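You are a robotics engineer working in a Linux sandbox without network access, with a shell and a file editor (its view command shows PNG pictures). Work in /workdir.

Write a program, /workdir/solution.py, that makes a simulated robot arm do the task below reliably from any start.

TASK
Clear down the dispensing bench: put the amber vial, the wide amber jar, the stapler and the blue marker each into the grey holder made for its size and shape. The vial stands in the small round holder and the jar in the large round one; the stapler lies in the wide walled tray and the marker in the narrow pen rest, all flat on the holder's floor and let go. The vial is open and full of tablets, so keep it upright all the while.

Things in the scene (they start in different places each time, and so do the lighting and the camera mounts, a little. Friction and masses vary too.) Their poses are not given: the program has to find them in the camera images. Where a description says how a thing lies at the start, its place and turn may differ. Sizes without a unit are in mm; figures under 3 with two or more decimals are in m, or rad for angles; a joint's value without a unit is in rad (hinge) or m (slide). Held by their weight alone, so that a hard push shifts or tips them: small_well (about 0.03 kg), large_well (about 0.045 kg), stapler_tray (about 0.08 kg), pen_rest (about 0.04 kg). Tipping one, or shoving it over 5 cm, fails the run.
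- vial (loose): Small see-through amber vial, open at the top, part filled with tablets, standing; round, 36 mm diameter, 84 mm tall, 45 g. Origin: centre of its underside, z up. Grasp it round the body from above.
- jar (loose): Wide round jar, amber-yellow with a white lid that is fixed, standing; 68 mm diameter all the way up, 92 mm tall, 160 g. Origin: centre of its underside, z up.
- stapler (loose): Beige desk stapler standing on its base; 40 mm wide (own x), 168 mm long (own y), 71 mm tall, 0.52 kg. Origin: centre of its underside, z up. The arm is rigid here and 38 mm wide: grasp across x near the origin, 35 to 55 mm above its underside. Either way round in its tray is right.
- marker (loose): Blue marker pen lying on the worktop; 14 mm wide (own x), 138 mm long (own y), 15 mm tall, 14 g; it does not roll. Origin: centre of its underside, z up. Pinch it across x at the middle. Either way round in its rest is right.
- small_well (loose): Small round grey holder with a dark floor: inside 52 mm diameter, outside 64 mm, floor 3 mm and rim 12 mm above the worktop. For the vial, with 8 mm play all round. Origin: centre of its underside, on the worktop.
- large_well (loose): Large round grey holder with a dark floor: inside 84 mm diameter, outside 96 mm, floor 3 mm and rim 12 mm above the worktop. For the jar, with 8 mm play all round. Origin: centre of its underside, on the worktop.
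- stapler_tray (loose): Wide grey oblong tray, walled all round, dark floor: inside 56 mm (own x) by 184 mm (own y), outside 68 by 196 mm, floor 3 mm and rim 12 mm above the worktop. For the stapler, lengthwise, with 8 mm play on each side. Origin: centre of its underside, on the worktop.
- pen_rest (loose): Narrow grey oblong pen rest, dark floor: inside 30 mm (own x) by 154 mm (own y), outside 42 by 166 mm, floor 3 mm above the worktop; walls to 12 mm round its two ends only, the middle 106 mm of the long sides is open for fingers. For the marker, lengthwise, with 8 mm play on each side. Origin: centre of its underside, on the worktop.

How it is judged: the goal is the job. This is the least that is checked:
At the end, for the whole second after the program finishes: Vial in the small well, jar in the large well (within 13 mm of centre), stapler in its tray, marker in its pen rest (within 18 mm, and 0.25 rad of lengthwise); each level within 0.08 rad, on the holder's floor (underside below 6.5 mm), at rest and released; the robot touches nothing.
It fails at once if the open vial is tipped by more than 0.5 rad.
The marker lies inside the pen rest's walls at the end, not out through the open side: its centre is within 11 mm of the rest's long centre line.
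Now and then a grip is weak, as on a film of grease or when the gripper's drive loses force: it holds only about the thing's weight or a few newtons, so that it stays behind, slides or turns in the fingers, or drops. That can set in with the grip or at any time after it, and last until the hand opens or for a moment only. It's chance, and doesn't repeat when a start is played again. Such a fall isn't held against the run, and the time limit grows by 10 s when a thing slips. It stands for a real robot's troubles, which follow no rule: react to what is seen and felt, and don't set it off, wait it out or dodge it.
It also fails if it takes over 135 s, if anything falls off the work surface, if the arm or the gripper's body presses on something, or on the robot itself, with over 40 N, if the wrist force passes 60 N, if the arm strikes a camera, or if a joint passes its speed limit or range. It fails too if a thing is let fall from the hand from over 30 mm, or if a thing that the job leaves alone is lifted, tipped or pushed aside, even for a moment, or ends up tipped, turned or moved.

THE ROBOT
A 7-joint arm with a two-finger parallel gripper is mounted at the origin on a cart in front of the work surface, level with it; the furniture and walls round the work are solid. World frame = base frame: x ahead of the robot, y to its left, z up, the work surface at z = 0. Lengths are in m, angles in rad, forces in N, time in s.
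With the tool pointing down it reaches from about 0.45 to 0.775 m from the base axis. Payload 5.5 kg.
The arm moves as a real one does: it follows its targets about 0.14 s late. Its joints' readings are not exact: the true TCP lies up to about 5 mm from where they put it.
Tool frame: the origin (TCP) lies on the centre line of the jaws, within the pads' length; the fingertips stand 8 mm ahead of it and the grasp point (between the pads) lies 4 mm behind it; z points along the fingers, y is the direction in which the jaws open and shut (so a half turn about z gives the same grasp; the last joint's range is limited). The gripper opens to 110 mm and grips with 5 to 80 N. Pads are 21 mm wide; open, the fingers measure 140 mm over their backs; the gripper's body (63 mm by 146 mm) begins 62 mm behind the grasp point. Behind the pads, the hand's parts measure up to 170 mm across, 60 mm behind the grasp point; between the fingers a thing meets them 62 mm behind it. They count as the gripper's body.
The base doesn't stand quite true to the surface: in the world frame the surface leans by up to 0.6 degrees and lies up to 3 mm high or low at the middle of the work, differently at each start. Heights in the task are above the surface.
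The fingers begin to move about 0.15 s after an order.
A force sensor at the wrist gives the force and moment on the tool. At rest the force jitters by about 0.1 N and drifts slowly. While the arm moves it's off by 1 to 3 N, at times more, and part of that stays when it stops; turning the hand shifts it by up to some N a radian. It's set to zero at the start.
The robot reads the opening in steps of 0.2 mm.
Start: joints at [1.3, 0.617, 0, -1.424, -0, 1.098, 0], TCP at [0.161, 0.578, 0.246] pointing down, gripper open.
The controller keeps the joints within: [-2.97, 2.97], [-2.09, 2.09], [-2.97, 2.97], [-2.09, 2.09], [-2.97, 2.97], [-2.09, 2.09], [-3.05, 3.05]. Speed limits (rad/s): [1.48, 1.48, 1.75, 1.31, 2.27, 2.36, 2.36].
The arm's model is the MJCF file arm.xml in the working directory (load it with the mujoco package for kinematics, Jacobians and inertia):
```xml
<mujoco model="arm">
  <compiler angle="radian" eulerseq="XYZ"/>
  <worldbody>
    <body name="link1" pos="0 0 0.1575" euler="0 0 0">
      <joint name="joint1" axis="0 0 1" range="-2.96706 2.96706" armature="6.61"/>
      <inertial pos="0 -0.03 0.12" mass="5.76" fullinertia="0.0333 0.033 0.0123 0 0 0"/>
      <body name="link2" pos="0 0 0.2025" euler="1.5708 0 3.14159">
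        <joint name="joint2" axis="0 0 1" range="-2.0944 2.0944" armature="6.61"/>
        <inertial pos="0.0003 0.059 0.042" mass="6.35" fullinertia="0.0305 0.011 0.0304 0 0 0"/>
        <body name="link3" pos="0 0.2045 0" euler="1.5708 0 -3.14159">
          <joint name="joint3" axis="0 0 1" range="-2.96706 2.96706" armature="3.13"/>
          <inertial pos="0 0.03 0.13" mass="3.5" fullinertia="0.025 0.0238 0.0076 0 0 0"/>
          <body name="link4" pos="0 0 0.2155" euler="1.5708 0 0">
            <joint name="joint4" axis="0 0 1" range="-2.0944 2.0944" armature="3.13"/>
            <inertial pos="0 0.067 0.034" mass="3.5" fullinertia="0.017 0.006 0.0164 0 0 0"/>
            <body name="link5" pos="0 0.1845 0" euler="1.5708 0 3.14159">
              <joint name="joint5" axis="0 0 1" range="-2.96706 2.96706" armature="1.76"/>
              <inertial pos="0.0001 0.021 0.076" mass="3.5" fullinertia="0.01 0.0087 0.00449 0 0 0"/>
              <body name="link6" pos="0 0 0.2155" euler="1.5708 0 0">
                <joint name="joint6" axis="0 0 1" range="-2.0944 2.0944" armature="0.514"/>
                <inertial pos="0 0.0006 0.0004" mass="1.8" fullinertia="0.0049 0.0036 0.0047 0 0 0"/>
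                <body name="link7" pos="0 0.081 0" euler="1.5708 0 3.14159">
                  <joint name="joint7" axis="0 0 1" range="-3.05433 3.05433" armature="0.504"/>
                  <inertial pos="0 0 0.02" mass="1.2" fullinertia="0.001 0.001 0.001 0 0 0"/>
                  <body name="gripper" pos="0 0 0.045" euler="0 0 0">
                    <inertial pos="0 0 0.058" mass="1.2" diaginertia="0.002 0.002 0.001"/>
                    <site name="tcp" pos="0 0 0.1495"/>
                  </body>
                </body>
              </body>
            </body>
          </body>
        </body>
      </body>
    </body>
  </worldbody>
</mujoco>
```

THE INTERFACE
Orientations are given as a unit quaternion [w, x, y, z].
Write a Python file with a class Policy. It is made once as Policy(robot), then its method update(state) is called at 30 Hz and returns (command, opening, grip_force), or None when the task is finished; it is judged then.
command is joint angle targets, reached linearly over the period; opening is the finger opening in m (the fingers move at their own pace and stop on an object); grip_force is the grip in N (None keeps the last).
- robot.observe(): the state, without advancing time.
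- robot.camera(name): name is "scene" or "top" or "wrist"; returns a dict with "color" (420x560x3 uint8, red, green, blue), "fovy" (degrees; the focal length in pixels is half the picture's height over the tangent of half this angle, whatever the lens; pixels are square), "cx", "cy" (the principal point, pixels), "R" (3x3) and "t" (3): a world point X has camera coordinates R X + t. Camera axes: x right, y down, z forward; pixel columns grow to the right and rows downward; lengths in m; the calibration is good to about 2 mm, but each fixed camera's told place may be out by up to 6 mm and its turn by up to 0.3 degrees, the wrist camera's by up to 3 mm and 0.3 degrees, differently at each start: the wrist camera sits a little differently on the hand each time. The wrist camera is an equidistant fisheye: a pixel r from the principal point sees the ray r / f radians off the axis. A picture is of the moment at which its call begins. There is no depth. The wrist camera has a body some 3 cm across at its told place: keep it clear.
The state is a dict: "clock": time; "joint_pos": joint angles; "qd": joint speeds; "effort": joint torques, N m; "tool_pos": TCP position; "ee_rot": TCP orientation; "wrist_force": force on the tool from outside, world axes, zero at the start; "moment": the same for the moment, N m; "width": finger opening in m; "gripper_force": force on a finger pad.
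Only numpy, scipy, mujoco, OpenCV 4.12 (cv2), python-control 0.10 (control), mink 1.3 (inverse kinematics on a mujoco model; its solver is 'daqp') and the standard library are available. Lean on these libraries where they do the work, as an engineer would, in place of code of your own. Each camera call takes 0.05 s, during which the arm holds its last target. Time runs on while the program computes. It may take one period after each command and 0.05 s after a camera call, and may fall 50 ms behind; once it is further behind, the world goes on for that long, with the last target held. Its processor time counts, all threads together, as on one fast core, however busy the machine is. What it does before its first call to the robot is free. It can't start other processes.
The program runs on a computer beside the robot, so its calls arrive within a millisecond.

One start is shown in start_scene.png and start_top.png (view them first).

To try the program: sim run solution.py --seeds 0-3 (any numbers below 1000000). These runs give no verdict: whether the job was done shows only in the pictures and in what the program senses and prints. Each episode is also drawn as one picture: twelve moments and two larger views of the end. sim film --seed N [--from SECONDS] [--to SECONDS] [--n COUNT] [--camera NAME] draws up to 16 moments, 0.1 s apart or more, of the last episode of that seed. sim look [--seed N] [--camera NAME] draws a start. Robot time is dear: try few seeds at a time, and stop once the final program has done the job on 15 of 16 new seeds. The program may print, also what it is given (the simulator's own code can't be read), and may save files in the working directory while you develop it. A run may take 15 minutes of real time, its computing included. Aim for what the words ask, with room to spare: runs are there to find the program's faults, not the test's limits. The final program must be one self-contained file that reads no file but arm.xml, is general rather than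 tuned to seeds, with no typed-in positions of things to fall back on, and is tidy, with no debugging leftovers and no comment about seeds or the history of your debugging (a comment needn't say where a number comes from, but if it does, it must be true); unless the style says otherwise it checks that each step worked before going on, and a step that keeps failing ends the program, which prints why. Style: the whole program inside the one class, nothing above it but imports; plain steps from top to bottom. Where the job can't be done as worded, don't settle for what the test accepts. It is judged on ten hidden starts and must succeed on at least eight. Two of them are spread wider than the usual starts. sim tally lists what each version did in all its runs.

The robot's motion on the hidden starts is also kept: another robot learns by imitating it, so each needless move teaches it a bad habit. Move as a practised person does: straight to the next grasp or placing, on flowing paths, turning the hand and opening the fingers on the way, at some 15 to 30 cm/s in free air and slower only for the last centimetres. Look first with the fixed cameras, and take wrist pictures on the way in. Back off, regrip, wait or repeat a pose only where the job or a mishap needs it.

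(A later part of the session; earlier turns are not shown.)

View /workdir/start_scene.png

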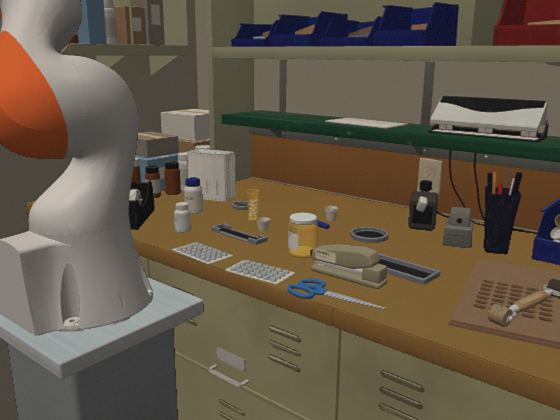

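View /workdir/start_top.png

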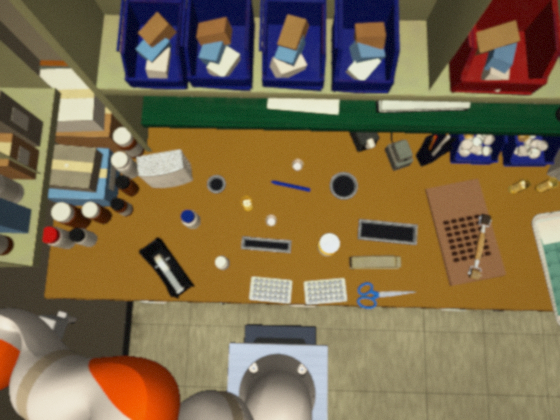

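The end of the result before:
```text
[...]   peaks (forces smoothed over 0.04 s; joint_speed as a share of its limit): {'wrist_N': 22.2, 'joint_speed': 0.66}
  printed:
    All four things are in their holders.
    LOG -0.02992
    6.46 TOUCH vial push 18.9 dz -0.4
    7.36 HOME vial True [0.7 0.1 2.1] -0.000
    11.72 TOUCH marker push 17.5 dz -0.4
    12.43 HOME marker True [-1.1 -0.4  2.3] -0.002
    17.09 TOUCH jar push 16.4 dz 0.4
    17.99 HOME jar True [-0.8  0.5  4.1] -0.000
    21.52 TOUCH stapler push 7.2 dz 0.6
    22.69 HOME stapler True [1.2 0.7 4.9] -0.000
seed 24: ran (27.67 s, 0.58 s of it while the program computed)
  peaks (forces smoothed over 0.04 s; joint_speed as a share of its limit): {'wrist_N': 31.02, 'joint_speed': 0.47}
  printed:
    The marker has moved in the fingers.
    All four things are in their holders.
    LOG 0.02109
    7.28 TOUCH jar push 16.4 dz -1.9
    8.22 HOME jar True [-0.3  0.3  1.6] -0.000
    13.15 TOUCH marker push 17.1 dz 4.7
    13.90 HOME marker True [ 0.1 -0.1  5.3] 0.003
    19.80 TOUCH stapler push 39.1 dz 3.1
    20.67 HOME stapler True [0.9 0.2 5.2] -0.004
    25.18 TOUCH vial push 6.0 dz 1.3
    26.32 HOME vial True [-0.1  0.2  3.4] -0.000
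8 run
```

```bash
cd /workdir; python dev/show.py 0.02109 0 14.5; python dev/show.py 0.02524 21 30; python dev/tr.py 0.02524 26.5 27; python dev/tr.py -0.00510 14.4 15.1;python dev/show.py -0.00510
```

View /tmp/m.png

```text
0.00 0 fit pads [158.  580.8 244.3] d [-2.5  2.7 -1.2  0.   0. ] sd [0.1 0.1 0.2] view 1.00 sup 0.87 h 246
3.07 1 fit small_well [632.  233.7  -2.1] d [  0.5 -10.4  -2.1  -0.    0. ] sd [0.5 0.3 1.8] view 1.00 sup 1.00 h 210
3.07 2 fit jar [569.8 112.   -1.8] d [-0.5  1.9 -0.2 -0.  -0. ] sd [0.4 1.1 2. ] view 0.30 sup 1.00 h 210
3.32 3 fit jar [570.9 112.6  -1.2] d [ 1.1  0.6  0.6 -0.  -0. ] sd [0.3 0.4 1.1] view 0.77 sup 0.92 h 172
4.37 4 INHAND jar [571.2 112.3  -3.2] d [ 0.2 -0.3 -2.1 -0.   0.2] sd [0.4 0.7 2.2] view 0.30 sup 1.00 h 54
6.12 5 INHAND jar [ 598.3 -120.6   96.5] d [ 0.2 -0.3 -2.1 -0.   0.2] sd [0.4 0.7 2.2] view 0.30 sup 1.00 h 154
6.12 6 fit large_well [ 603.9 -180.8   -1.4] d [-0.8  1.6 -0.3 -0.  -0. ] sd [1.  1.8 2.7] view 0.12 sup 1.00 h 154
6.43 7 INHAND jar [ 603.9 -172.3   50.7] d [ 0.2 -0.3 -2.1 -0.   0.2] sd [0.4 0.7 2.2] view 0.30 sup 1.00 h 108
6.43 8 fit large_well [ 604.6 -180.    -1.8] d [-0.1  2.4 -0.7 -0.  -0. ] sd [0.3 0.3 1.9] view 0.48 sup 1.00 h 108
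7.28 TOUCH jar push 16.4 dz -1.9
8.22 9 fit jar [ 605.2 -179.7   -0.5] d [ 0.5  0.3  0.3 -0.   0. ] sd [0.2 0.2 0.5] view 1.00 sup 1.00 h 129
8.22 10 fit large_well [ 604.8 -179.9   -2.1] d [ 0.2  0.1 -0.3 -0.   0. ] sd [0.3 0.3 1.5] view 0.54 sup 1.00 h 129
8.22 HOME jar True [-0.3  0.3  1.6] -0.000
8.63 11 fit marker [ 622.9 -347.4   -1.9] d [-1.7  1.5 -0.  -2.8 -0. ] sd [0.6 0.9 0.1] view 0.44 sup 0.93 h 143
8.88 12 fit marker [ 623.3 -347.4   -1.9] d [ 0.5  0.  -0.  -6.6 -0. ] sd [0.2 0.9 0.1] view 0.74 sup 1.00 h 118
10.07 13 INHAND marker [ 623.3 -347.8   -4.8] d [ -0.1  -0.4  -2.9   0.8 -11.7] sd [0.4 0.7 2.7] view 0.46 sup 0.91 h 11
12.25 14 INHAND marker [653.9  18.4  96.5] d [-0.2  0.  -3.4  0.9 -1.4] sd [0.4 0.7 2.7] view 0.46 sup 0.86 h 112
12.25 15 fit pen_rest [659.9  82.6  -1.8] d [  1.2   1.1   0.  -11.3   0. ] sd [0.2 0.7 1.3] view 0.52 sup 1.00 h 112
12.57 16 INHAND marker [658.9  72.9  51.2] d [  0.2   1.2  -0.9   0.  112.2] sd [0.4 0.7 2.8] view 0.46 sup 0.89 h 65
12.57 17 fit pen_rest [659.2  82.6  -1.6] d [-0.7  0.   0.1 -0.6  0. ] sd [0.3 0.3 1.4] view 0.41 sup 0.90 h 65
13.15 TOUCH marker push 17.1 dz 4.7
13.18 18 INHAND marker [659.2  80.9   1.7] d [-0.1 -1.9 -3.8  1.   0.9] sd [0.4 0.7 2.4] view 0.47 sup 0.89 h 16
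13.18 19 fit pen_rest [659.3  81.9  -1.6] d [ 0.1 -0.7  0.  -0.9  0. ] sd [0.3 0.2 0.9] view 0.46 sup 0.89 h 16
13.90 20 fit marker [659.2  81.9   3.7] d [-0.1 -0.8 -1.7  1.1 -0. ] sd [0.3 0.4 1.8] view 0.78 sup 0.88 h 52
13.90 21 fit pen_rest [659.3  82.   -1.6] d [-0.   0.1  0.  -0.9  0. ] sd [0.2 0.2 0.9] view 0.67 sup 0.89 h 52
13.90 HOME marker True [ 0.1 -0.1  5.3] 0.003
21.12 TOUCH marker push 15.8 dz 0.4
21.82 31 fit marker [459.4 -70.3   2.2] d [ 0.2 -1.   0.  -1.7 -0. ] sd [0.3 0.7 1.7] view 0.86 sup 0.94 h 50
21.82 32 fit pen_rest [459.2 -70.3  -0.9] d [ 0.1 -1.   0.   0.2  0. ] sd [0.3 0.3 1. ] view 0.58 sup 0.86 h 50
21.82 HOME marker True [0.  0.1 3. ] -0.002
22.73 33 fit stapler [ 579.2 -349.8   -1.1] d [ -2.3  -2.2  -0.1 -46.3   0. ] sd [0.5 0.6 1.5] view 0.50 sup 0.98 h 149
22.98 34 fit stapler [ 580.1 -349.7   -1.2] d [ 0.9  0.2 -0.1 -3.1 -0. ] sd [0.2 0.4 1.2] view 0.77 sup 0.99 h 138
23.97 35 INHAND stapler [ 580.5 -347.1   -0.7] d [ 0.4  2.5  0.6 -3.2  7.8] sd [0.4 2.  2. ] view 0.48 sup 0.89 h 42
25.92 36 INHAND stapler [647.9 -62.7  96.1] d [ 0.3  5.  -3.8 -1.3 31.5] sd [0.2 1.8 1.9] view 0.50 sup 0.88 h 143
25.92 37 fit stapler_tray [663.7  -6.   -0.8] d [ 1.7 -0.  -0.1  0.4  0. ] sd [0.3 1.3 1.1] view 0.42 sup 0.85 h 143
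26.23 38 INHAND stapler [660.9 -11.2  48.8] d [ 0.4  5.  -3.6 -1.1 33.3] sd [0.3 2.  2.1] view 0.47 sup 0.84 h 96
26.23 39 fit stapler_tray [662.5  -1.    0.1] d [-1.2  5.   0.9  1.2  0. ] sd [0.3 0.4 1.2] view 0.41 sup 1.00 h 96
26.65 TOUCH stapler push 40.7 dz 6.4
26.68 40 INHAND stapler [663.2   0.3   3.6] d [ 0.5  2.2 -5.2 -1.3  5.2] sd [0.2 2.  2.1] view 0.49 sup 0.94 h 52
26.68 41 fit stapler_tray [662.3  -1.3   0.2] d [-0.1 -0.3  0.1 -0.5  0. ] sd [0.4 0.3 1.2] view 0.36 sup 1.00 h 52
27.83 42 fit stapler [662.7   1.5   6.1] d [-0.   3.4 -2.7 -4.5  0. ] sd [0.2 0.3 0.7] view 1.00 sup 0.98 h 138
27.83 43 fit stapler_tray [661.9  -0.6   0.8] d [-0.5  0.7  0.6 -2.4  0. ] sd [0.2 0.3 0.9] view 0.71 sup 1.00 h 138
27.83 HOME stapler True [-2.1  0.9  5.3] -0.002
26.52 xy 662.7 -3.9 z 61.8 tgt 50.4 F -0.4 0.5 -3.8 M 0.24 0.00 w 37.9 g 19.0
26.55 xy 662.7 -3.3 z 58.9 tgt 49.5 F -1.2 0.4 -3.4 M -0.03 -0.01 w 37.9 g 19.0
26.58 xy 662.6 -2.7 z 56.3 tgt 48.8 F -0.8 0.3 -3.6 M -0.04 -0.03 w 37.9 g 19.0
26.62 xy 662.6 -2.3 z 54.2 tgt 48.4 F -1.1 -0.0 -3.4 M -0.05 -0.03 w 37.9 g 19.0
26.65 xy 662.5 -2.0 z 52.6 tgt 52.6 F -10.5 -2.8 35.0 M -0.39 1.93 w 37.9 g 19.0
26.68 xy 662.7 -1.9 z 51.9 tgt 52.6 F -8.1 -3.2 33.9 M -0.47 1.66 w 37.9 g 19.0
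26.77 xy 662.8 -1.7 z 51.8 tgt 52.6 F 0.8 -2.0 -0.4 M -0.23 -0.06 w 37.9 g 19.0
26.80 xy 662.6 -1.5 z 51.9 tgt 52.6 F 0.1 -0.5 -6.3 M 0.04 -0.00 w 37.9 g 19.0
26.83 xy 662.4 -1.3 z 51.9 tgt 52.6 F -0.1 -0.2 -6.4 M 0.09 0.03 w 37.9 g 19.0
26.87 xy 662.3 -1.3 z 52.0 tgt 52.6 F -0.0 -0.0 -5.9 M 0.07 0.00 w 37.9 g 19.0
26.90 xy 662.3 -1.2 z 52.2 tgt 52.6 F -0.1 -0.3 -0.0 M 0.01 0.01 w 39.4 g 0.0
26.93 xy 662.4 -1.2 z 52.4 tgt 52.8 F 0.0 -0.4 0.2 M 0.01 -0.01 w 46.9 g 0.0
26.97 xy 662.5 -1.2 z 52.5 tgt 53.3 F 0.3 -0.4 0.1 M 0.02 -0.00 w 52.5 g 0.0
14.42 xy 418.1 -102.7 z 13.0 tgt 10.8 F -0.4 0.0 0.1 M 0.02 0.01 w 14.4 g 3.7
14.45 xy 418.1 -102.7 z 12.5 tgt 10.4 F -0.5 0.1 0.4 M 0.02 -0.00 w 14.4 g 3.7
14.48 xy 418.1 -102.7 z 12.1 tgt 10.0 F -0.3 0.4 0.3 M 0.02 0.00 w 14.4 g 3.7
14.52 xy 418.1 -102.7 z 11.6 tgt 9.5 F -0.5 0.2 -0.3 M 0.02 0.01 w 14.4 g 3.7
14.55 xy 418.2 -102.7 z 11.2 tgt 9.1 F -0.6 -0.0 -0.3 M 0.01 0.01 w 14.4 g 3.7
14.58 xy 418.2 -102.7 z 10.8 tgt 8.7 F -0.4 -0.2 -0.3 M 0.00 0.00 w 14.4 g 3.7
14.62 xy 418.2 -102.7 z 10.3 tgt 8.2 F -0.7 -0.3 -0.4 M 0.02 0.00 w 14.4 g 3.7
14.65 xy 418.2 -102.7 z 9.9 tgt 7.8 F -0.6 -0.3 0.1 M 0.01 0.00 w 14.4 g 3.7
14.68 xy 418.2 -102.7 z 9.5 tgt 9.5 F -2.9 0.4 25.1 M 0.01 0.46 w 14.4 g 17.6
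14.72 xy 418.4 -102.8 z 9.3 tgt 9.5 F -3.5 0.8 56.8 M 0.09 0.78 w 14.4 g 28.9
14.75 xy 418.8 -102.9 z 9.4 tgt 9.5 F -1.5 0.9 44.3 M 0.15 0.61 w 14.5 g 22.2
14.78 xy 418.8 -102.9 z 9.4 tgt 9.5 F -0.5 -0.0 25.3 M -0.05 0.32 w 14.5 g 12.6
14.82 xy 418.7 -102.9 z 9.5 tgt 9.5 F -0.1 -0.3 16.0 M -0.03 0.09 w 14.4 g 8.4
14.85 xy 418.6 -102.8 z 9.5 tgt 9.5 F -0.4 -0.2 11.5 M -0.03 0.09 w 14.4 g 6.0
14.88 xy 418.5 -102.8 z 9.5 tgt 9.5 F 1.2 -0.2 8.4 M -0.01 -0.25 w 15.5 g 4.2
14.92 xy 418.5 -102.8 z 9.5 tgt 9.7 F 0.9 -0.0 6.4 M -0.03 -0.18 w 22.8 g 3.2
14.95 xy 418.5 -102.8 z 9.6 tgt 10.4 F 0.7 -0.0 6.0 M -0.02 -0.12 w 27.6 g 2.9
14.98 xy 418.4 -102.8 z 9.6 tgt 11.8 F 0.0 -0.2 2.6 M 0.00 -0.07 w 30.0 g 1.4
15.02 xy 418.3 -102.7 z 9.7 tgt 14.0 F -0.7 0.0 -0.5 M 0.02 0.01 w 31.2 g 0.0
15.05 xy 418.2 -102.7 z 10.0 tgt 17.1 F -0.6 0.1 -0.6 M 0.02 0.01 w 31.8 g 0.0
15.08 xy 418.1 -102.7 z 10.7 tgt 21.0 F -0.2 -0.4 -1.1 M 0.01 0.01 w 32.0 g 0.0
0.00 0 fit pads [159.8 578.3 246.2] d [-0.8  0.1  0.7  0.  -0. ] sd [0.1 0.1 0.2] view 1.00 sup 1.00 h 246
3.58 1 fit large_well [453.5  89.2  -2.2] d [-0.7  8.4 -2.2 -0.  -0. ] sd [0.4 0.3 1.2] view 1.00 sup 1.00 h 210
3.58 2 fit jar [524.3 -60.5  -3.2] d [-2.5 -1.8 -1.4  0.   0. ] sd [0.5 1.  1.7] view 0.64 sup 1.00 h 210
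3.80 3 fit jar [524.4 -61.2  -5.8] d [ 0.1 -0.7 -2.6  0.   0. ] sd [0.2 0.5 1. ] view 1.00 sup 0.99 h 178
4.88 4 INHAND jar [524.2 -60.7  -4.1] d [-0.2  0.6  1.8  0.  -0.3] sd [0.5 0.9 2.4] view 0.28 sup 0.96 h 49
6.03 5 INHAND jar [483.3  27.5 120. ] d [-0.2  0.6  1.9 -0.  -0.3] sd [0.5 0.9 2.4] view 0.28 sup 0.96 h 173
6.03 6 fit large_well [453.5  89.2  -2.2] d [-0.1 -0.1 -0.  -0.  -0. ] sd [0.3 0.3 0.9] view 0.84 sup 1.00 h 173
6.38 7 INHAND jar [458.1  80.5  91. ] d [-0.2  0.6  1.8 -0.  -0.3] sd [0.5 0.9 2.4] view 0.28 sup 0.96 h 144
6.38 8 fit large_well [452.7  88.2  -2.2] d [-0.8 -1.  -0.  -0.   0. ] sd [0.3 0.3 1. ] view 0.57 sup 1.00 h 144
7.67 TOUCH jar push 24.5 dz -4.9
8.60 9 fit jar [451.9  89.5  -4.6] d [-0.8  1.2 -0.3  0.   0. ] sd [0.2 0.2 0.7] view 1.00 sup 0.89 h 128
8.60 10 fit large_well [452.8  88.   -2.2] d [ 0.1 -0.2  0.  -0.  -0. ] sd [0.3 0.3 1.1] view 0.53 sup 1.00 h 128
8.60 HOME jar True [-1.2 -1.2 -2.4] 0.000
10.22 11 fit marker [ 556.6 -389.7   -4.2] d [-1.6  4.7 -0.   5.7 -0. ] sd [2.  1.1 0.1] view 0.24 sup 0.87 h 141
10.47 12 fit marker [ 556.3 -388.4   -4.2] d [ -2.    6.   -0.  -17.9  -0. ] sd [0.3 0.8 0.1] view 0.65 sup 0.94 h 114
10.65 13 fit marker [ 556.9 -388.4   -4.2] d [ 0.6  0.   0.   3.1 -0. ] sd [0.2 0.7 0.1] view 0.93 sup 0.92 h 88
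11.70 14 INHAND marker [ 556.9 -387.4   -0.6] d [ 0.1  1.   3.6 -0.  12.7] sd [0.3 0.6 2.6] view 0.46 sup 0.89 h 8
13.28 15 INHAND marker [ 446.3 -161.3   67.4] d [-0.1 -0.1  4.   0.3  1.2] sd [0.3 0.6 2.5] view 0.45 sup 0.88 h 76
13.28 16 fit pen_rest [ 418.6 -105.2   -3.3] d [  0.2  -0.   -0.  -34.1  -0. ] sd [0.5 2.8 1.5] view 0.42 sup 0.80 h 76
13.60 17 INHAND marker [ 423.3 -114.7   61. ] d [-0.1 -0.1  3.4  0.5  5. ] sd [0.3 0.6 2.5] view 0.45 sup 0.88 h 70
13.60 18 fit pen_rest [ 418.2 -102.7   -2.9] d [-0.4  2.5  0.4  1.7  0. ] sd [0.3 0.3 1.2] view 0.59 sup 0.89 h 70
14.68 TOUCH marker push 25.4 dz -3.2
15.42 19 fit marker [ 411.7 -100.2   -2.1] d [-6.8  2.6  1.1  2.  -0. ] sd [0.3 0.5 1.8] view 0.81 sup 1.00 h 51
15.42 20 fit pen_rest [ 418.  -103.    -2.9] d [-0.1 -0.2  0.   0.3  0. ] sd [1.2 0.3 1.4] view 0.61 sup 0.19 h 51
15.42 HOME marker True [-2.1 -6.6  0.8] 0.002
16.30 21 fit stapler [ 615.6 -272.4   -3.1] d [  2.5   1.2   0.6 -39.   -0. ] sd [1.  0.6 2. ] view 0.44 sup 0.93 h 150
16.55 22 fit stapler [ 614.8 -270.4   -2. ] d [ -0.8   2.    1.1 -19.2   0. ] sd [0.3 0.4 1.6] view 0.65 sup 1.00 h 144
17.60 23 INHAND stapler [ 615.2 -270.6    0.4] d [  0.3  -0.3   2.4  -2.  -16.8] sd [0.4 1.9 2.1] view 0.46 sup 0.89 h 41
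19.58 24 INHAND stapler [672.7  36.4  99.5] d [ 0.4 -0.   2.4 -2.3 -7.6] sd [0.3 1.9 2.1] view 0.46 sup 0.89 h 140
19.58 25 fit stapler_tray [684.3  97.9  -2.5] d [  1.   -0.1   0.2 -28.7   0. ] sd [0.4 2.8 1.7] view 0.35 sup 1.00 h 140
19.90 26 INHAND stapler [682.5  88.   53.1] d [ 0.5  0.2  2.5 -2.3 -1.2] sd [0.3 2.  2.1] view 0.46 sup 0.89 h 94
19.90 27 fit stapler_tray [683.6  97.   -2.5] d [-0.7 -0.9 -0.1  0.2 -0. ] sd [0.4 0.4 1.8] view 0.39 sup 1.00 h 94
20.72 TOUCH stapler push 18.6 dz -1.5
21.58 28 fit stapler [683.9  97.2   2. ] d [ 0.4  0.2  3.2 -4.  -0. ] sd [0.2 0.3 1.2] view 0.86 sup 0.96 h 106
21.58 29 fit stapler_tray [683.4  97.   -1.5] d [-0.2  0.   1.1 -4.2  0. ] sd [0.3 0.4 1.3] view 0.48 sup 1.00 h 106
21.58 HOME stapler True [-0.3  0.5  3.5] 0.000
22.13 30 fit vial [ 651.6 -103.4   -3.6] d [ 1.2 13.3 -1.1  0.  -0. ] sd [4.  1.3 1.5] view 0.04 sup 0.75 h 150
22.38 31 fit vial [ 644.2 -116.5   -2.3] d [-6.2  0.2  0.2  0.   0. ] sd [0.3 0.7 1.2] view 1.00 sup 0.79 h 146
22.60 32 fit vial [ 644.8 -116.2   -2.3] d [ 0.6  0.3 -0.   0.  -0. ] sd [0.3 0.5 1. ] view 1.00 sup 0.82 h 130
23.48 33 INHAND vial [ 644.7 -116.1   -0.6] d [-0.1  0.1  1.7 -0.  -0.1] sd [0.4 1.4 2.4] view 0.24 sup 0.57 h 48
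25.07 34 INHAND vial [567.1 127.2  99.5] d [-0.1  0.1  1.8  0.  -0.1] sd [0.4 1.4 2.5] view 0.24 sup 0.57 h 148
25.07 35 fit small_well [549.  187.4  -3.2] d [ 1.6  0.2 -1.1 -0.  -0. ] sd [0.3 0.2 1. ] view 1.00 sup 1.00 h 148
25.38 36 INHAND vial [551.7 177.5  53. ] d [-0.1  0.1  1.8 -0.  -0.1] sd [0.4 1.4 2.4] view 0.24 sup 0.57 h 101
25.38 37 fit small_well [548.4 186.5  -3.3] d [-0.6 -0.9 -0.2 -0.   0. ] sd [0.2 0.3 0.9] view 0.71 sup 1.00 h 101
26.20 TOUCH vial push 12.0 dz -1.4
27.37 38 fit vial [547.9 186.5  -1.7] d [-0.7 -0.1  0.2  0.   0. ] sd [0.3 0.5 1.2] view 1.00 sup 0.80 h 138
27.37 39 fit small_well [548.  186.2  -3.4] d [-0.4 -0.3 -0.1  0.   0. ] sd [0.2 0.3 1. ] view 0.67 sup 1.00 h 138
27.37 HOME vial True [-0.3 -0.1  1.7] 0.000
```

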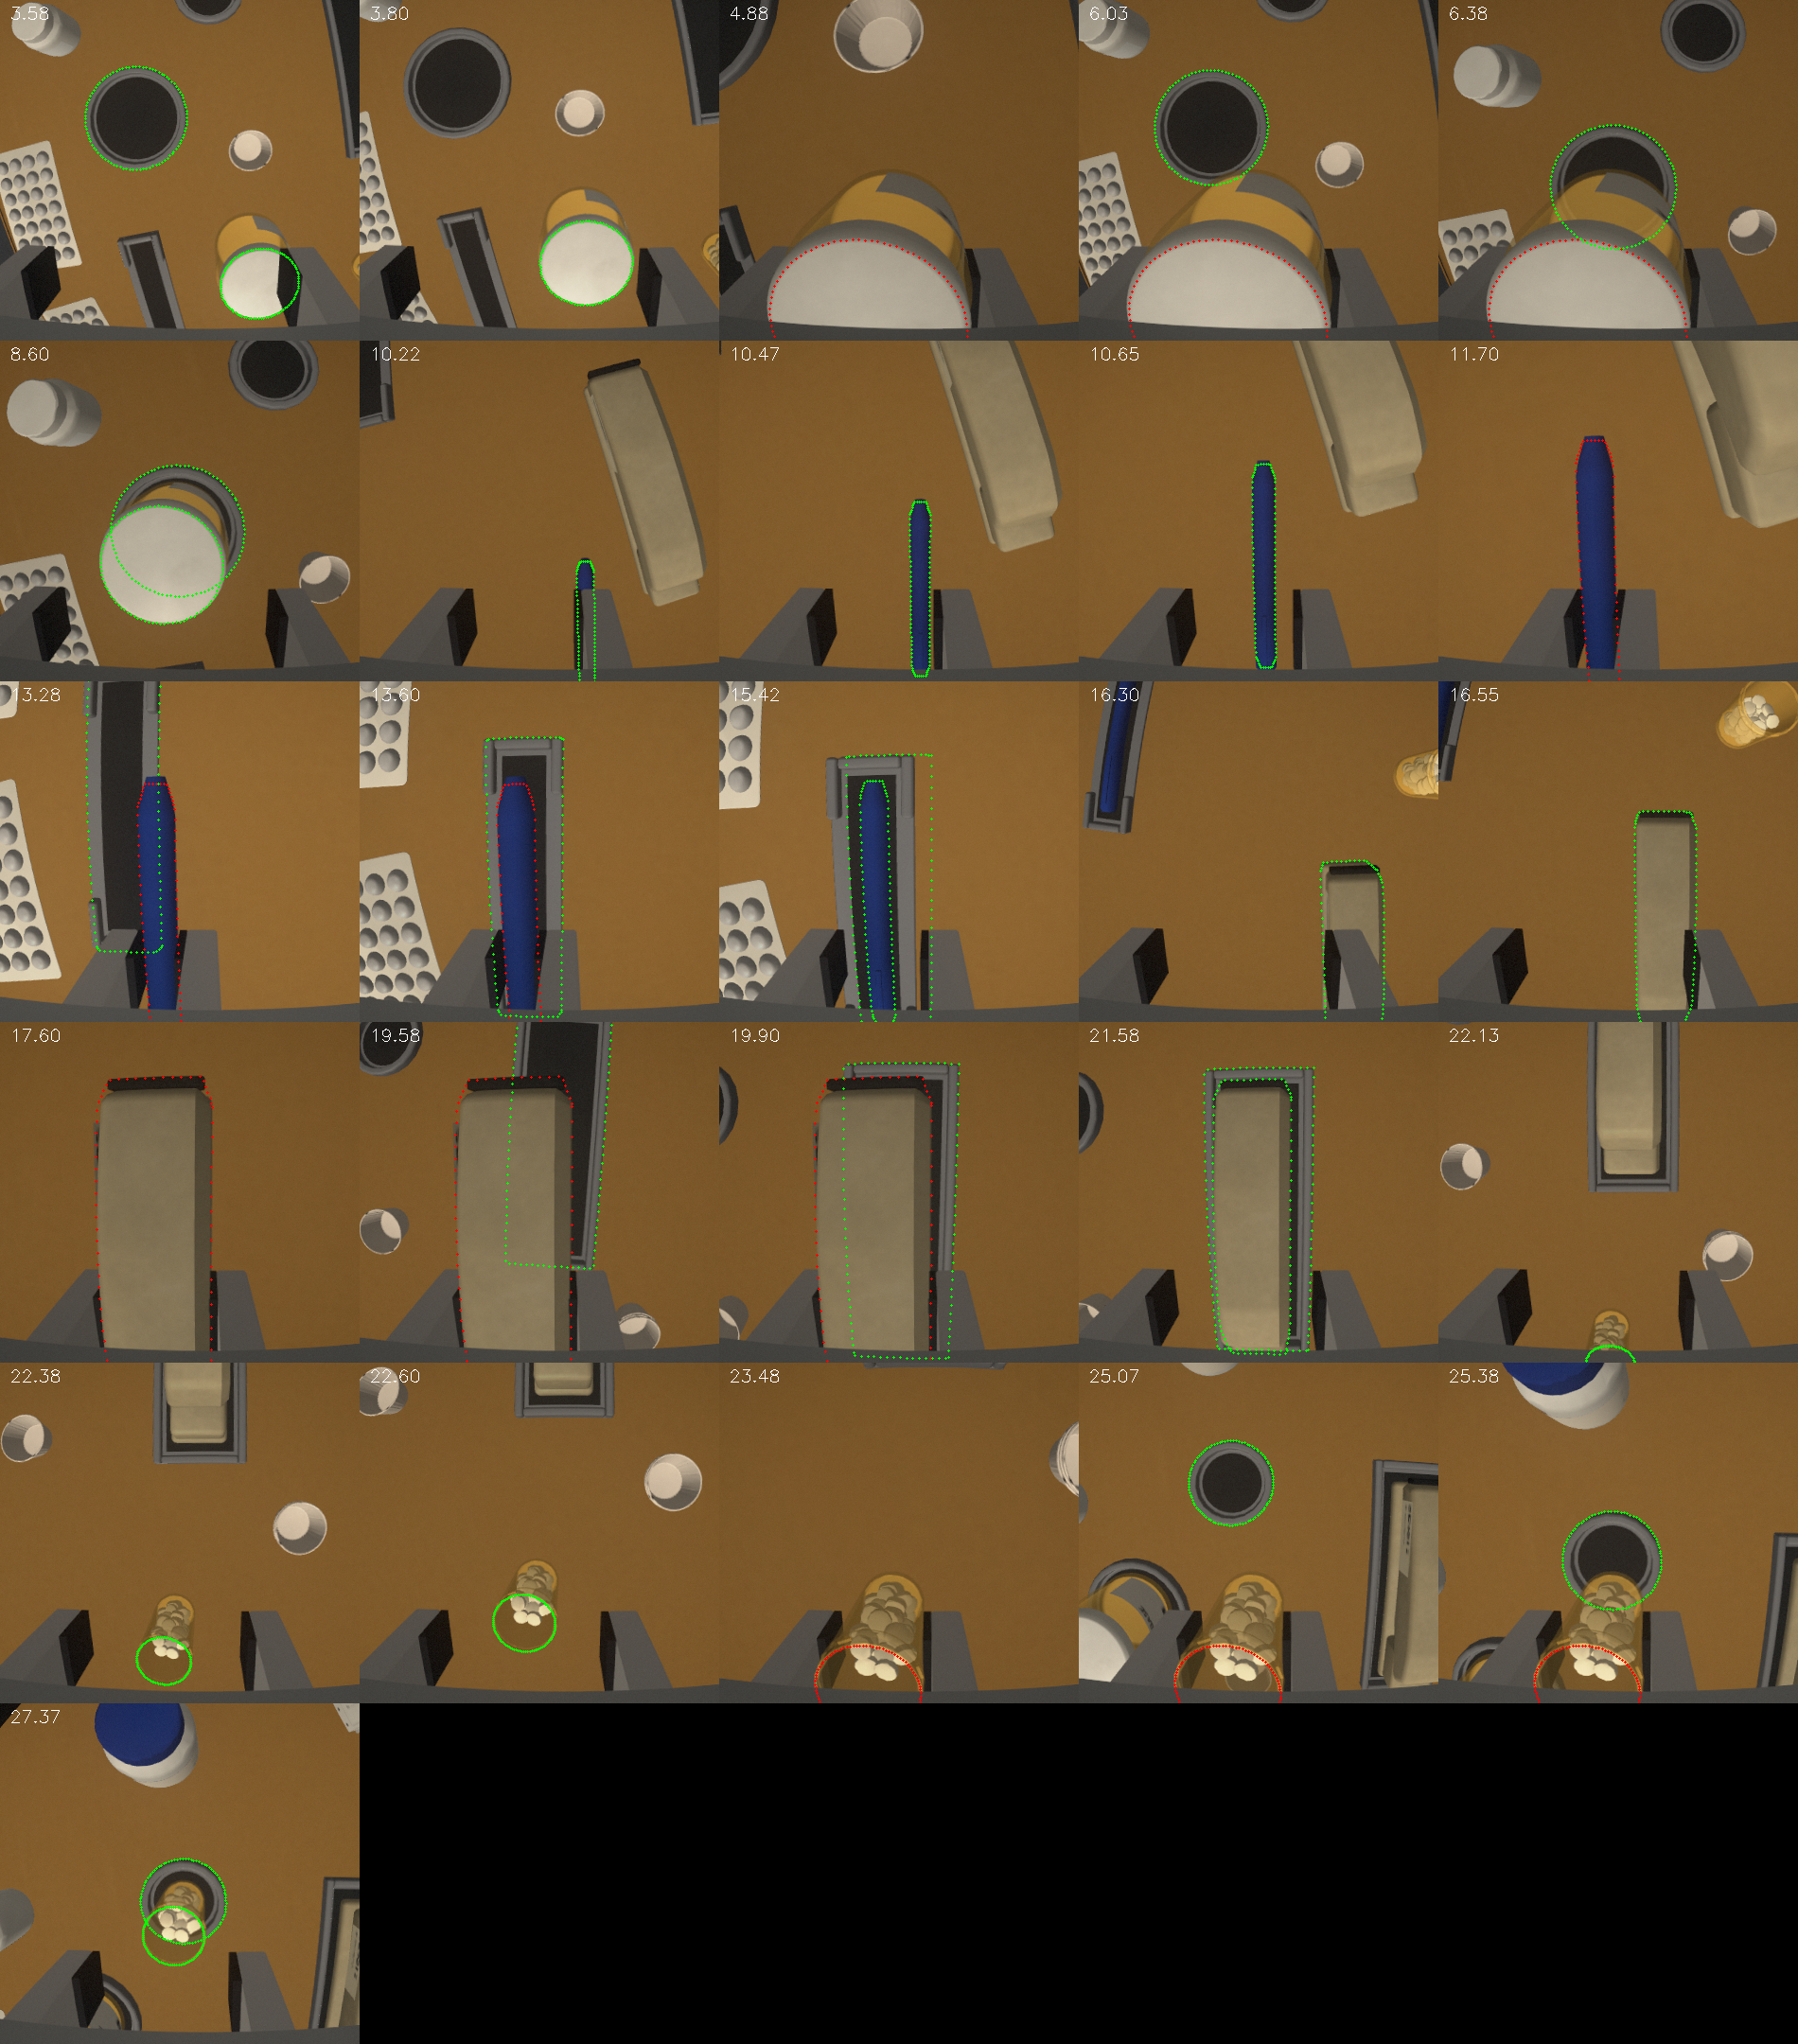

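```bash
cd /workdir; python dev/tr.py 0.02524 15.2 16.1 | awk 'NR%2'; python - <<'E'
import pickle,glob,numpy as np
for fn in glob.glob('dev/log/*'):
    T=pickle.load(open(fn,'rb'))[0];w=T[(T[:,19]>0)&(T[:,17]<.02),17];print(np.round(np.median(w)*1e3,1),end=' ')
E
PYTHONPATH=dev python - <<'E'
from ed import *
rep('(0.013, 9)','(0.014, 9)')
rep('''        self.rough.pop(name, None)
''','''        self.taken_from = self.pose[name][:3].copy() if name in self.rough else None
        self.rough.pop(name, None)
''')
rep("        self.unchecked = None       #","        self.taken_from = None      # its place on the bench, if it was standing on that\n        self.unchecked = None       #")
rep("        self.grip_error = self.grip_change(self.wrist_picture())","        self.grip_error = None if near_bench else self.grip_change(self.wrist_picture())")
rep('''        holder, gripped, hang = self.HOLDER[name], self.state["width"], -self.grip[2]
''','''        holder, gripped = self.HOLDER[name], self.state["width"]
        # A weak grip lets the thing slide up unfelt, so the hand never sinks below this over the floor.
        lowest = self.GRASP[name][0] - (0.0015 if name == "marker" else 0.006)
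''')
rep('''self.FLOOR + hang - 0.005:
                    break                       # it is down, and sliding up a weak grip
            yield from self.ease_off(0.0)''','''self.FLOOR + lowest:
                    break
            yield from self.ease_off(0.0003)''')
rep("(0.005, 0.005, 0.002) if","(0.005, 0.005, 0.003) if")
between('    def look_while_carrying','    def held_pose','''    def look_while_carrying(self, holder):
        """Refine the holder's pose and how the held thing hangs, from one picture."""
        cam = self.wrist_picture()
        change = None if self.grip_error is None else self.grip_change(cam)
        if change is not None:
            slip = change - self.grip_error
            if abs(slip[4]) > 0.09:
                print(f"The {self.held} has swung in the fingers.")
                self.grip += slip
            elif abs(slip[2]) > 0.004:
                print(f"The {self.held} has slid in the fingers.")
                self.grip[2] += slip[2]
        if self.look(holder, cam) and self.taken_from is not None:
            # The bench's height is known better now, and with it how far down the thing reaches.
            rise = self.top_error(self.taken_from)[0][2] - self.taken_from[2]
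            self.taken_from[2] += rise
            self.grip[2] += rise
            if self.grip_error is not None:
                self.grip_error[2] -= rise

''')
rep('''swing = 0.005 if name in self.ROUND else 0.15            # the tall things hang plumb''','''swing = 0.005 if name in self.ROUND else 0.15            # the round things hang plumb''')
rep("        if support < 0.7:\n            return None","        if not self.is_convincing(name, support):\n            return None")
rep('support < (0.5 if name == "vial" else 0.7):','not self.is_convincing(name, support):')
rep('    def is_pinned_down','''    @staticmethod
    def is_convincing(name, support):
        return support > (0.5 if name == "vial" else 0.7)        # tablets mask part of the vial's rim

    def is_pinned_down''')
rep('''            self.spread[name] = np.diag([0.004, 0.004, 0.002, 0.03, 1e-4]) ** 2
''','''            self.spread[name] = np.diag([0.004, 0.004, 0.002, 0.03, 1e-4]) ** 2
            self.spread[self.HOLDER[name]] = np.diag([0.003, 0.003, 0.001, 0.02, 1e-4]) ** 2
''')
save()
E
cat > dev/inject.py <<'E'

Logged = Policy
class Policy(Logged):
    """dev only: one forced mishap per episode"""
    MODE='@MODE@'; WHO='@WHO@'; t0=None
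    def hand_for(s,spot):
        p=super().hand_for(spot)
        if s.MODE=='swing' and spot==s.WHO and s.t0 is None: p[:2]+=s.rotation(p)[:2,0]*-.012
        return p
    def update(s,st):
        r=super().update(st)
        if r is None: return r
        if s.held==s.WHO and s.t0 is None: s.t0=st['clock']
        if s.t0 is not None:
            d=st['clock']-s.t0
            if s.MODE=='drop' and .8<d<.93: return r[0],s.SIZE[s.WHO][1]+.003,r[2]
            if s.MODE=='swing' and .3<d<1.0: return r[0],r[1],5
        return r
E
cat > dev/inj.sh <<'E'
cd /workdir; (cat solution.py dev/wrap.py; sed "s/@MODE@/$1/;s/@WHO@/$2/" dev/inject.py) > dev/injected.py; sim run dev/injected.py --seeds $3
E
sh dev/inj.sh swing stapler 25; sh dev/inj.sh drop marker 26; sh dev/inj.sh drop stapler 27; sh dev/inj.sh drop jar 28
```

```text
15.22 xy 455.9 -343.2 z 11.4 tgt 11.3 F 0.1 -0.2 -0.3 M 0.01 -0.01 w 32.8 g 0.0
15.28 xy 455.9 -343.2 z 11.4 tgt 11.5 F -0.1 0.2 1.5 M 0.08 0.03 w 14.4 g 9.0
15.40 xy 455.9 -343.2 z 11.4 tgt 13.5 F 0.3 -0.5 -0.1 M 0.01 -0.02 w 14.4 g 9.0
15.47 xy 455.8 -343.2 z 11.8 tgt 18.4 F -0.3 -0.0 -0.6 M 0.04 -0.01 w 14.4 g 6.7
15.53 xy 455.8 -343.1 z 13.6 tgt 26.4 F 0.1 0.0 -1.7 M 0.03 0.00 w 14.4 g 1.8
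15.60 xy 455.7 -343.1 z 17.7 tgt 36.9 F 0.2 -0.3 -2.3 M 0.04 -0.00 w 14.4 g 1.6
15.67 xy 455.8 -342.9 z 24.5 tgt 47.4 F 0.4 -0.0 -2.9 M 0.01 -0.01 w 14.4 g 1.6
15.73 xy 455.8 -342.2 z 33.5 tgt 55.3 F 2.1 -1.2 -1.1 M -0.03 -0.00 w 8.2 g 0.0
15.80 xy 456.0 -340.0 z 43.0 tgt 61.2 F 0.6 -1.0 0.6 M -0.00 0.00 w 2.0 g 0.0
15.87 xy 456.1 -336.9 z 51.2 tgt 67.6 F -0.9 -0.3 1.0 M 0.03 0.00 w 0.5 g 0.0
15.93 xy 456.1 -334.3 z 58.2 tgt 75.9 F 0.2 -0.1 0.6 M 0.05 -0.00 w 9.6 g 0.0
16.00 xy 456.1 -332.4 z 65.1 tgt 86.4 F 0.5 0.0 -0.1 M 0.05 -0.01 w 31.2 g 0.0
16.07 xy 456.1 -331.3 z 73.2 tgt 98.4 F 0.1 0.4 -0.7 M 0.05 0.00 w 39.6 g 0.0
14.4 14.4 14.4 14.4 14.4 14.4 14.4 14.4 14.4 14.4 14.4 14.4 14.4 14.4 14.4 14.4 14.4 14.4 seed 25: ran (38.16 s, 0.69 s of it while the program computed)
  peaks (forces smoothed over 0.04 s; joint_speed as a share of its limit): {'wrist_N': 17.78, 'joint_speed': 0.42}
  printed:
    The jar slipped out of the fingers.
    The stapler is not seated in its holder.
    The stapler is not where it was expected.
    All four things are in their holders.
    LOG -0.02066
    7.10 TOUCH vial push 3.2 dz 0.4
    8.00 HOME vial True [ 0.3 -0.   2.5] -0.000
    11.37 HOME jar False [-296.1  146.4   -1.3] 0.000
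    15.70 TOUCH jar push 5.8 dz 0.8
    16.60 HOME jar True [-0.1  0.4  3.6] 0.000
    21.68 TOUCH marker push 12.7 dz -1.0
    22.38 HOME marker True [ 0.2 -1.2  2.1] -0.006
    27.63 TOUCH stapler push 14.9 dz 49.9
    31.08 HOME stapler False [-9.5  1.7 -0.2] 0.138
    35.61 TOUCH stapler push 3.0 dz -2.4
    36.81 HOME stapler True [-1.3  0.2 -2.5] -0.000
seed 25 drawn, picture: /workdir/pics/film_27_25.png
1 run
seed 26: stopped at 25.06 s: the force at the wrist passed 60 N (25.06 s, 0.68 s of it while the program computed)
  peaks (forces smoothed over 0.04 s; joint_speed as a share of its limit): {'wrist_N': 72.33, 'joint_speed': 0.69}
  printed:
    The vial is not seated in its holder.
    The jar is not seated in its holder.
    The marker slipped out of the fingers.
seed 26 drawn, picture: /workdir/pics/film_28_26.png
1 run
seed 27: ran (26.83 s, 0.98 s of it while the program computed)
  peaks (forces smoothed over 0.04 s; joint_speed as a share of its limit): {'wrist_N': 6.93, 'joint_speed': 0.42}
  printed:
    The stapler slipped out of the fingers.
    The stapler is not where it was expected.
    The stapler is not where it was expected.
    The stapler is not where it was expected.
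    Stopped: the stapler is not in its holder after 4 tries.
    LOG -0.02381
    8.74 HOME stapler False [-259.2  -14.6    0.4] 3.107
    14.45 HOME stapler False [-259.4  -12.5    0.8] 3.107
    19.92 HOME stapler False [-259.3  -12.5    0.8] 3.107
    25.37 HOME stapler False [-259.4  -12.5    0.8] 3.107
seed 27 drawn, picture: /workdir/pics/film_29_27.png
1 run
seed 28: ran (25.37 s, 0.63 s of it while the program computed)
  peaks (forces smoothed over 0.04 s; joint_speed as a share of its limit): {'wrist_N': 38.3, 'joint_speed': 0.54}
  printed:
    The jar slipped out of the fingers.
    All four things are in their holders.
    LOG 0.00303
    6.12 TOUCH vial push 6.3 dz -0.1
    7.02 HOME vial True [-0.1 -0.6  2.9] 0.000
    11.63 TOUCH stapler push 21.2 dz -0.7
    12.50 HOME stapler True [ 2.2 -1.   4.4] 0.028
    16.27 HOME jar True [-5.2  1.8  1.9] 0.000
    22.68 TOUCH marker push 0.1 dz -1.4
    24.02 HOME marker True [ 2.3 -0.1  1.5] 0.001
seed 28 drawn, picture: /workdir/pics/film_30_28.png
1 run
```

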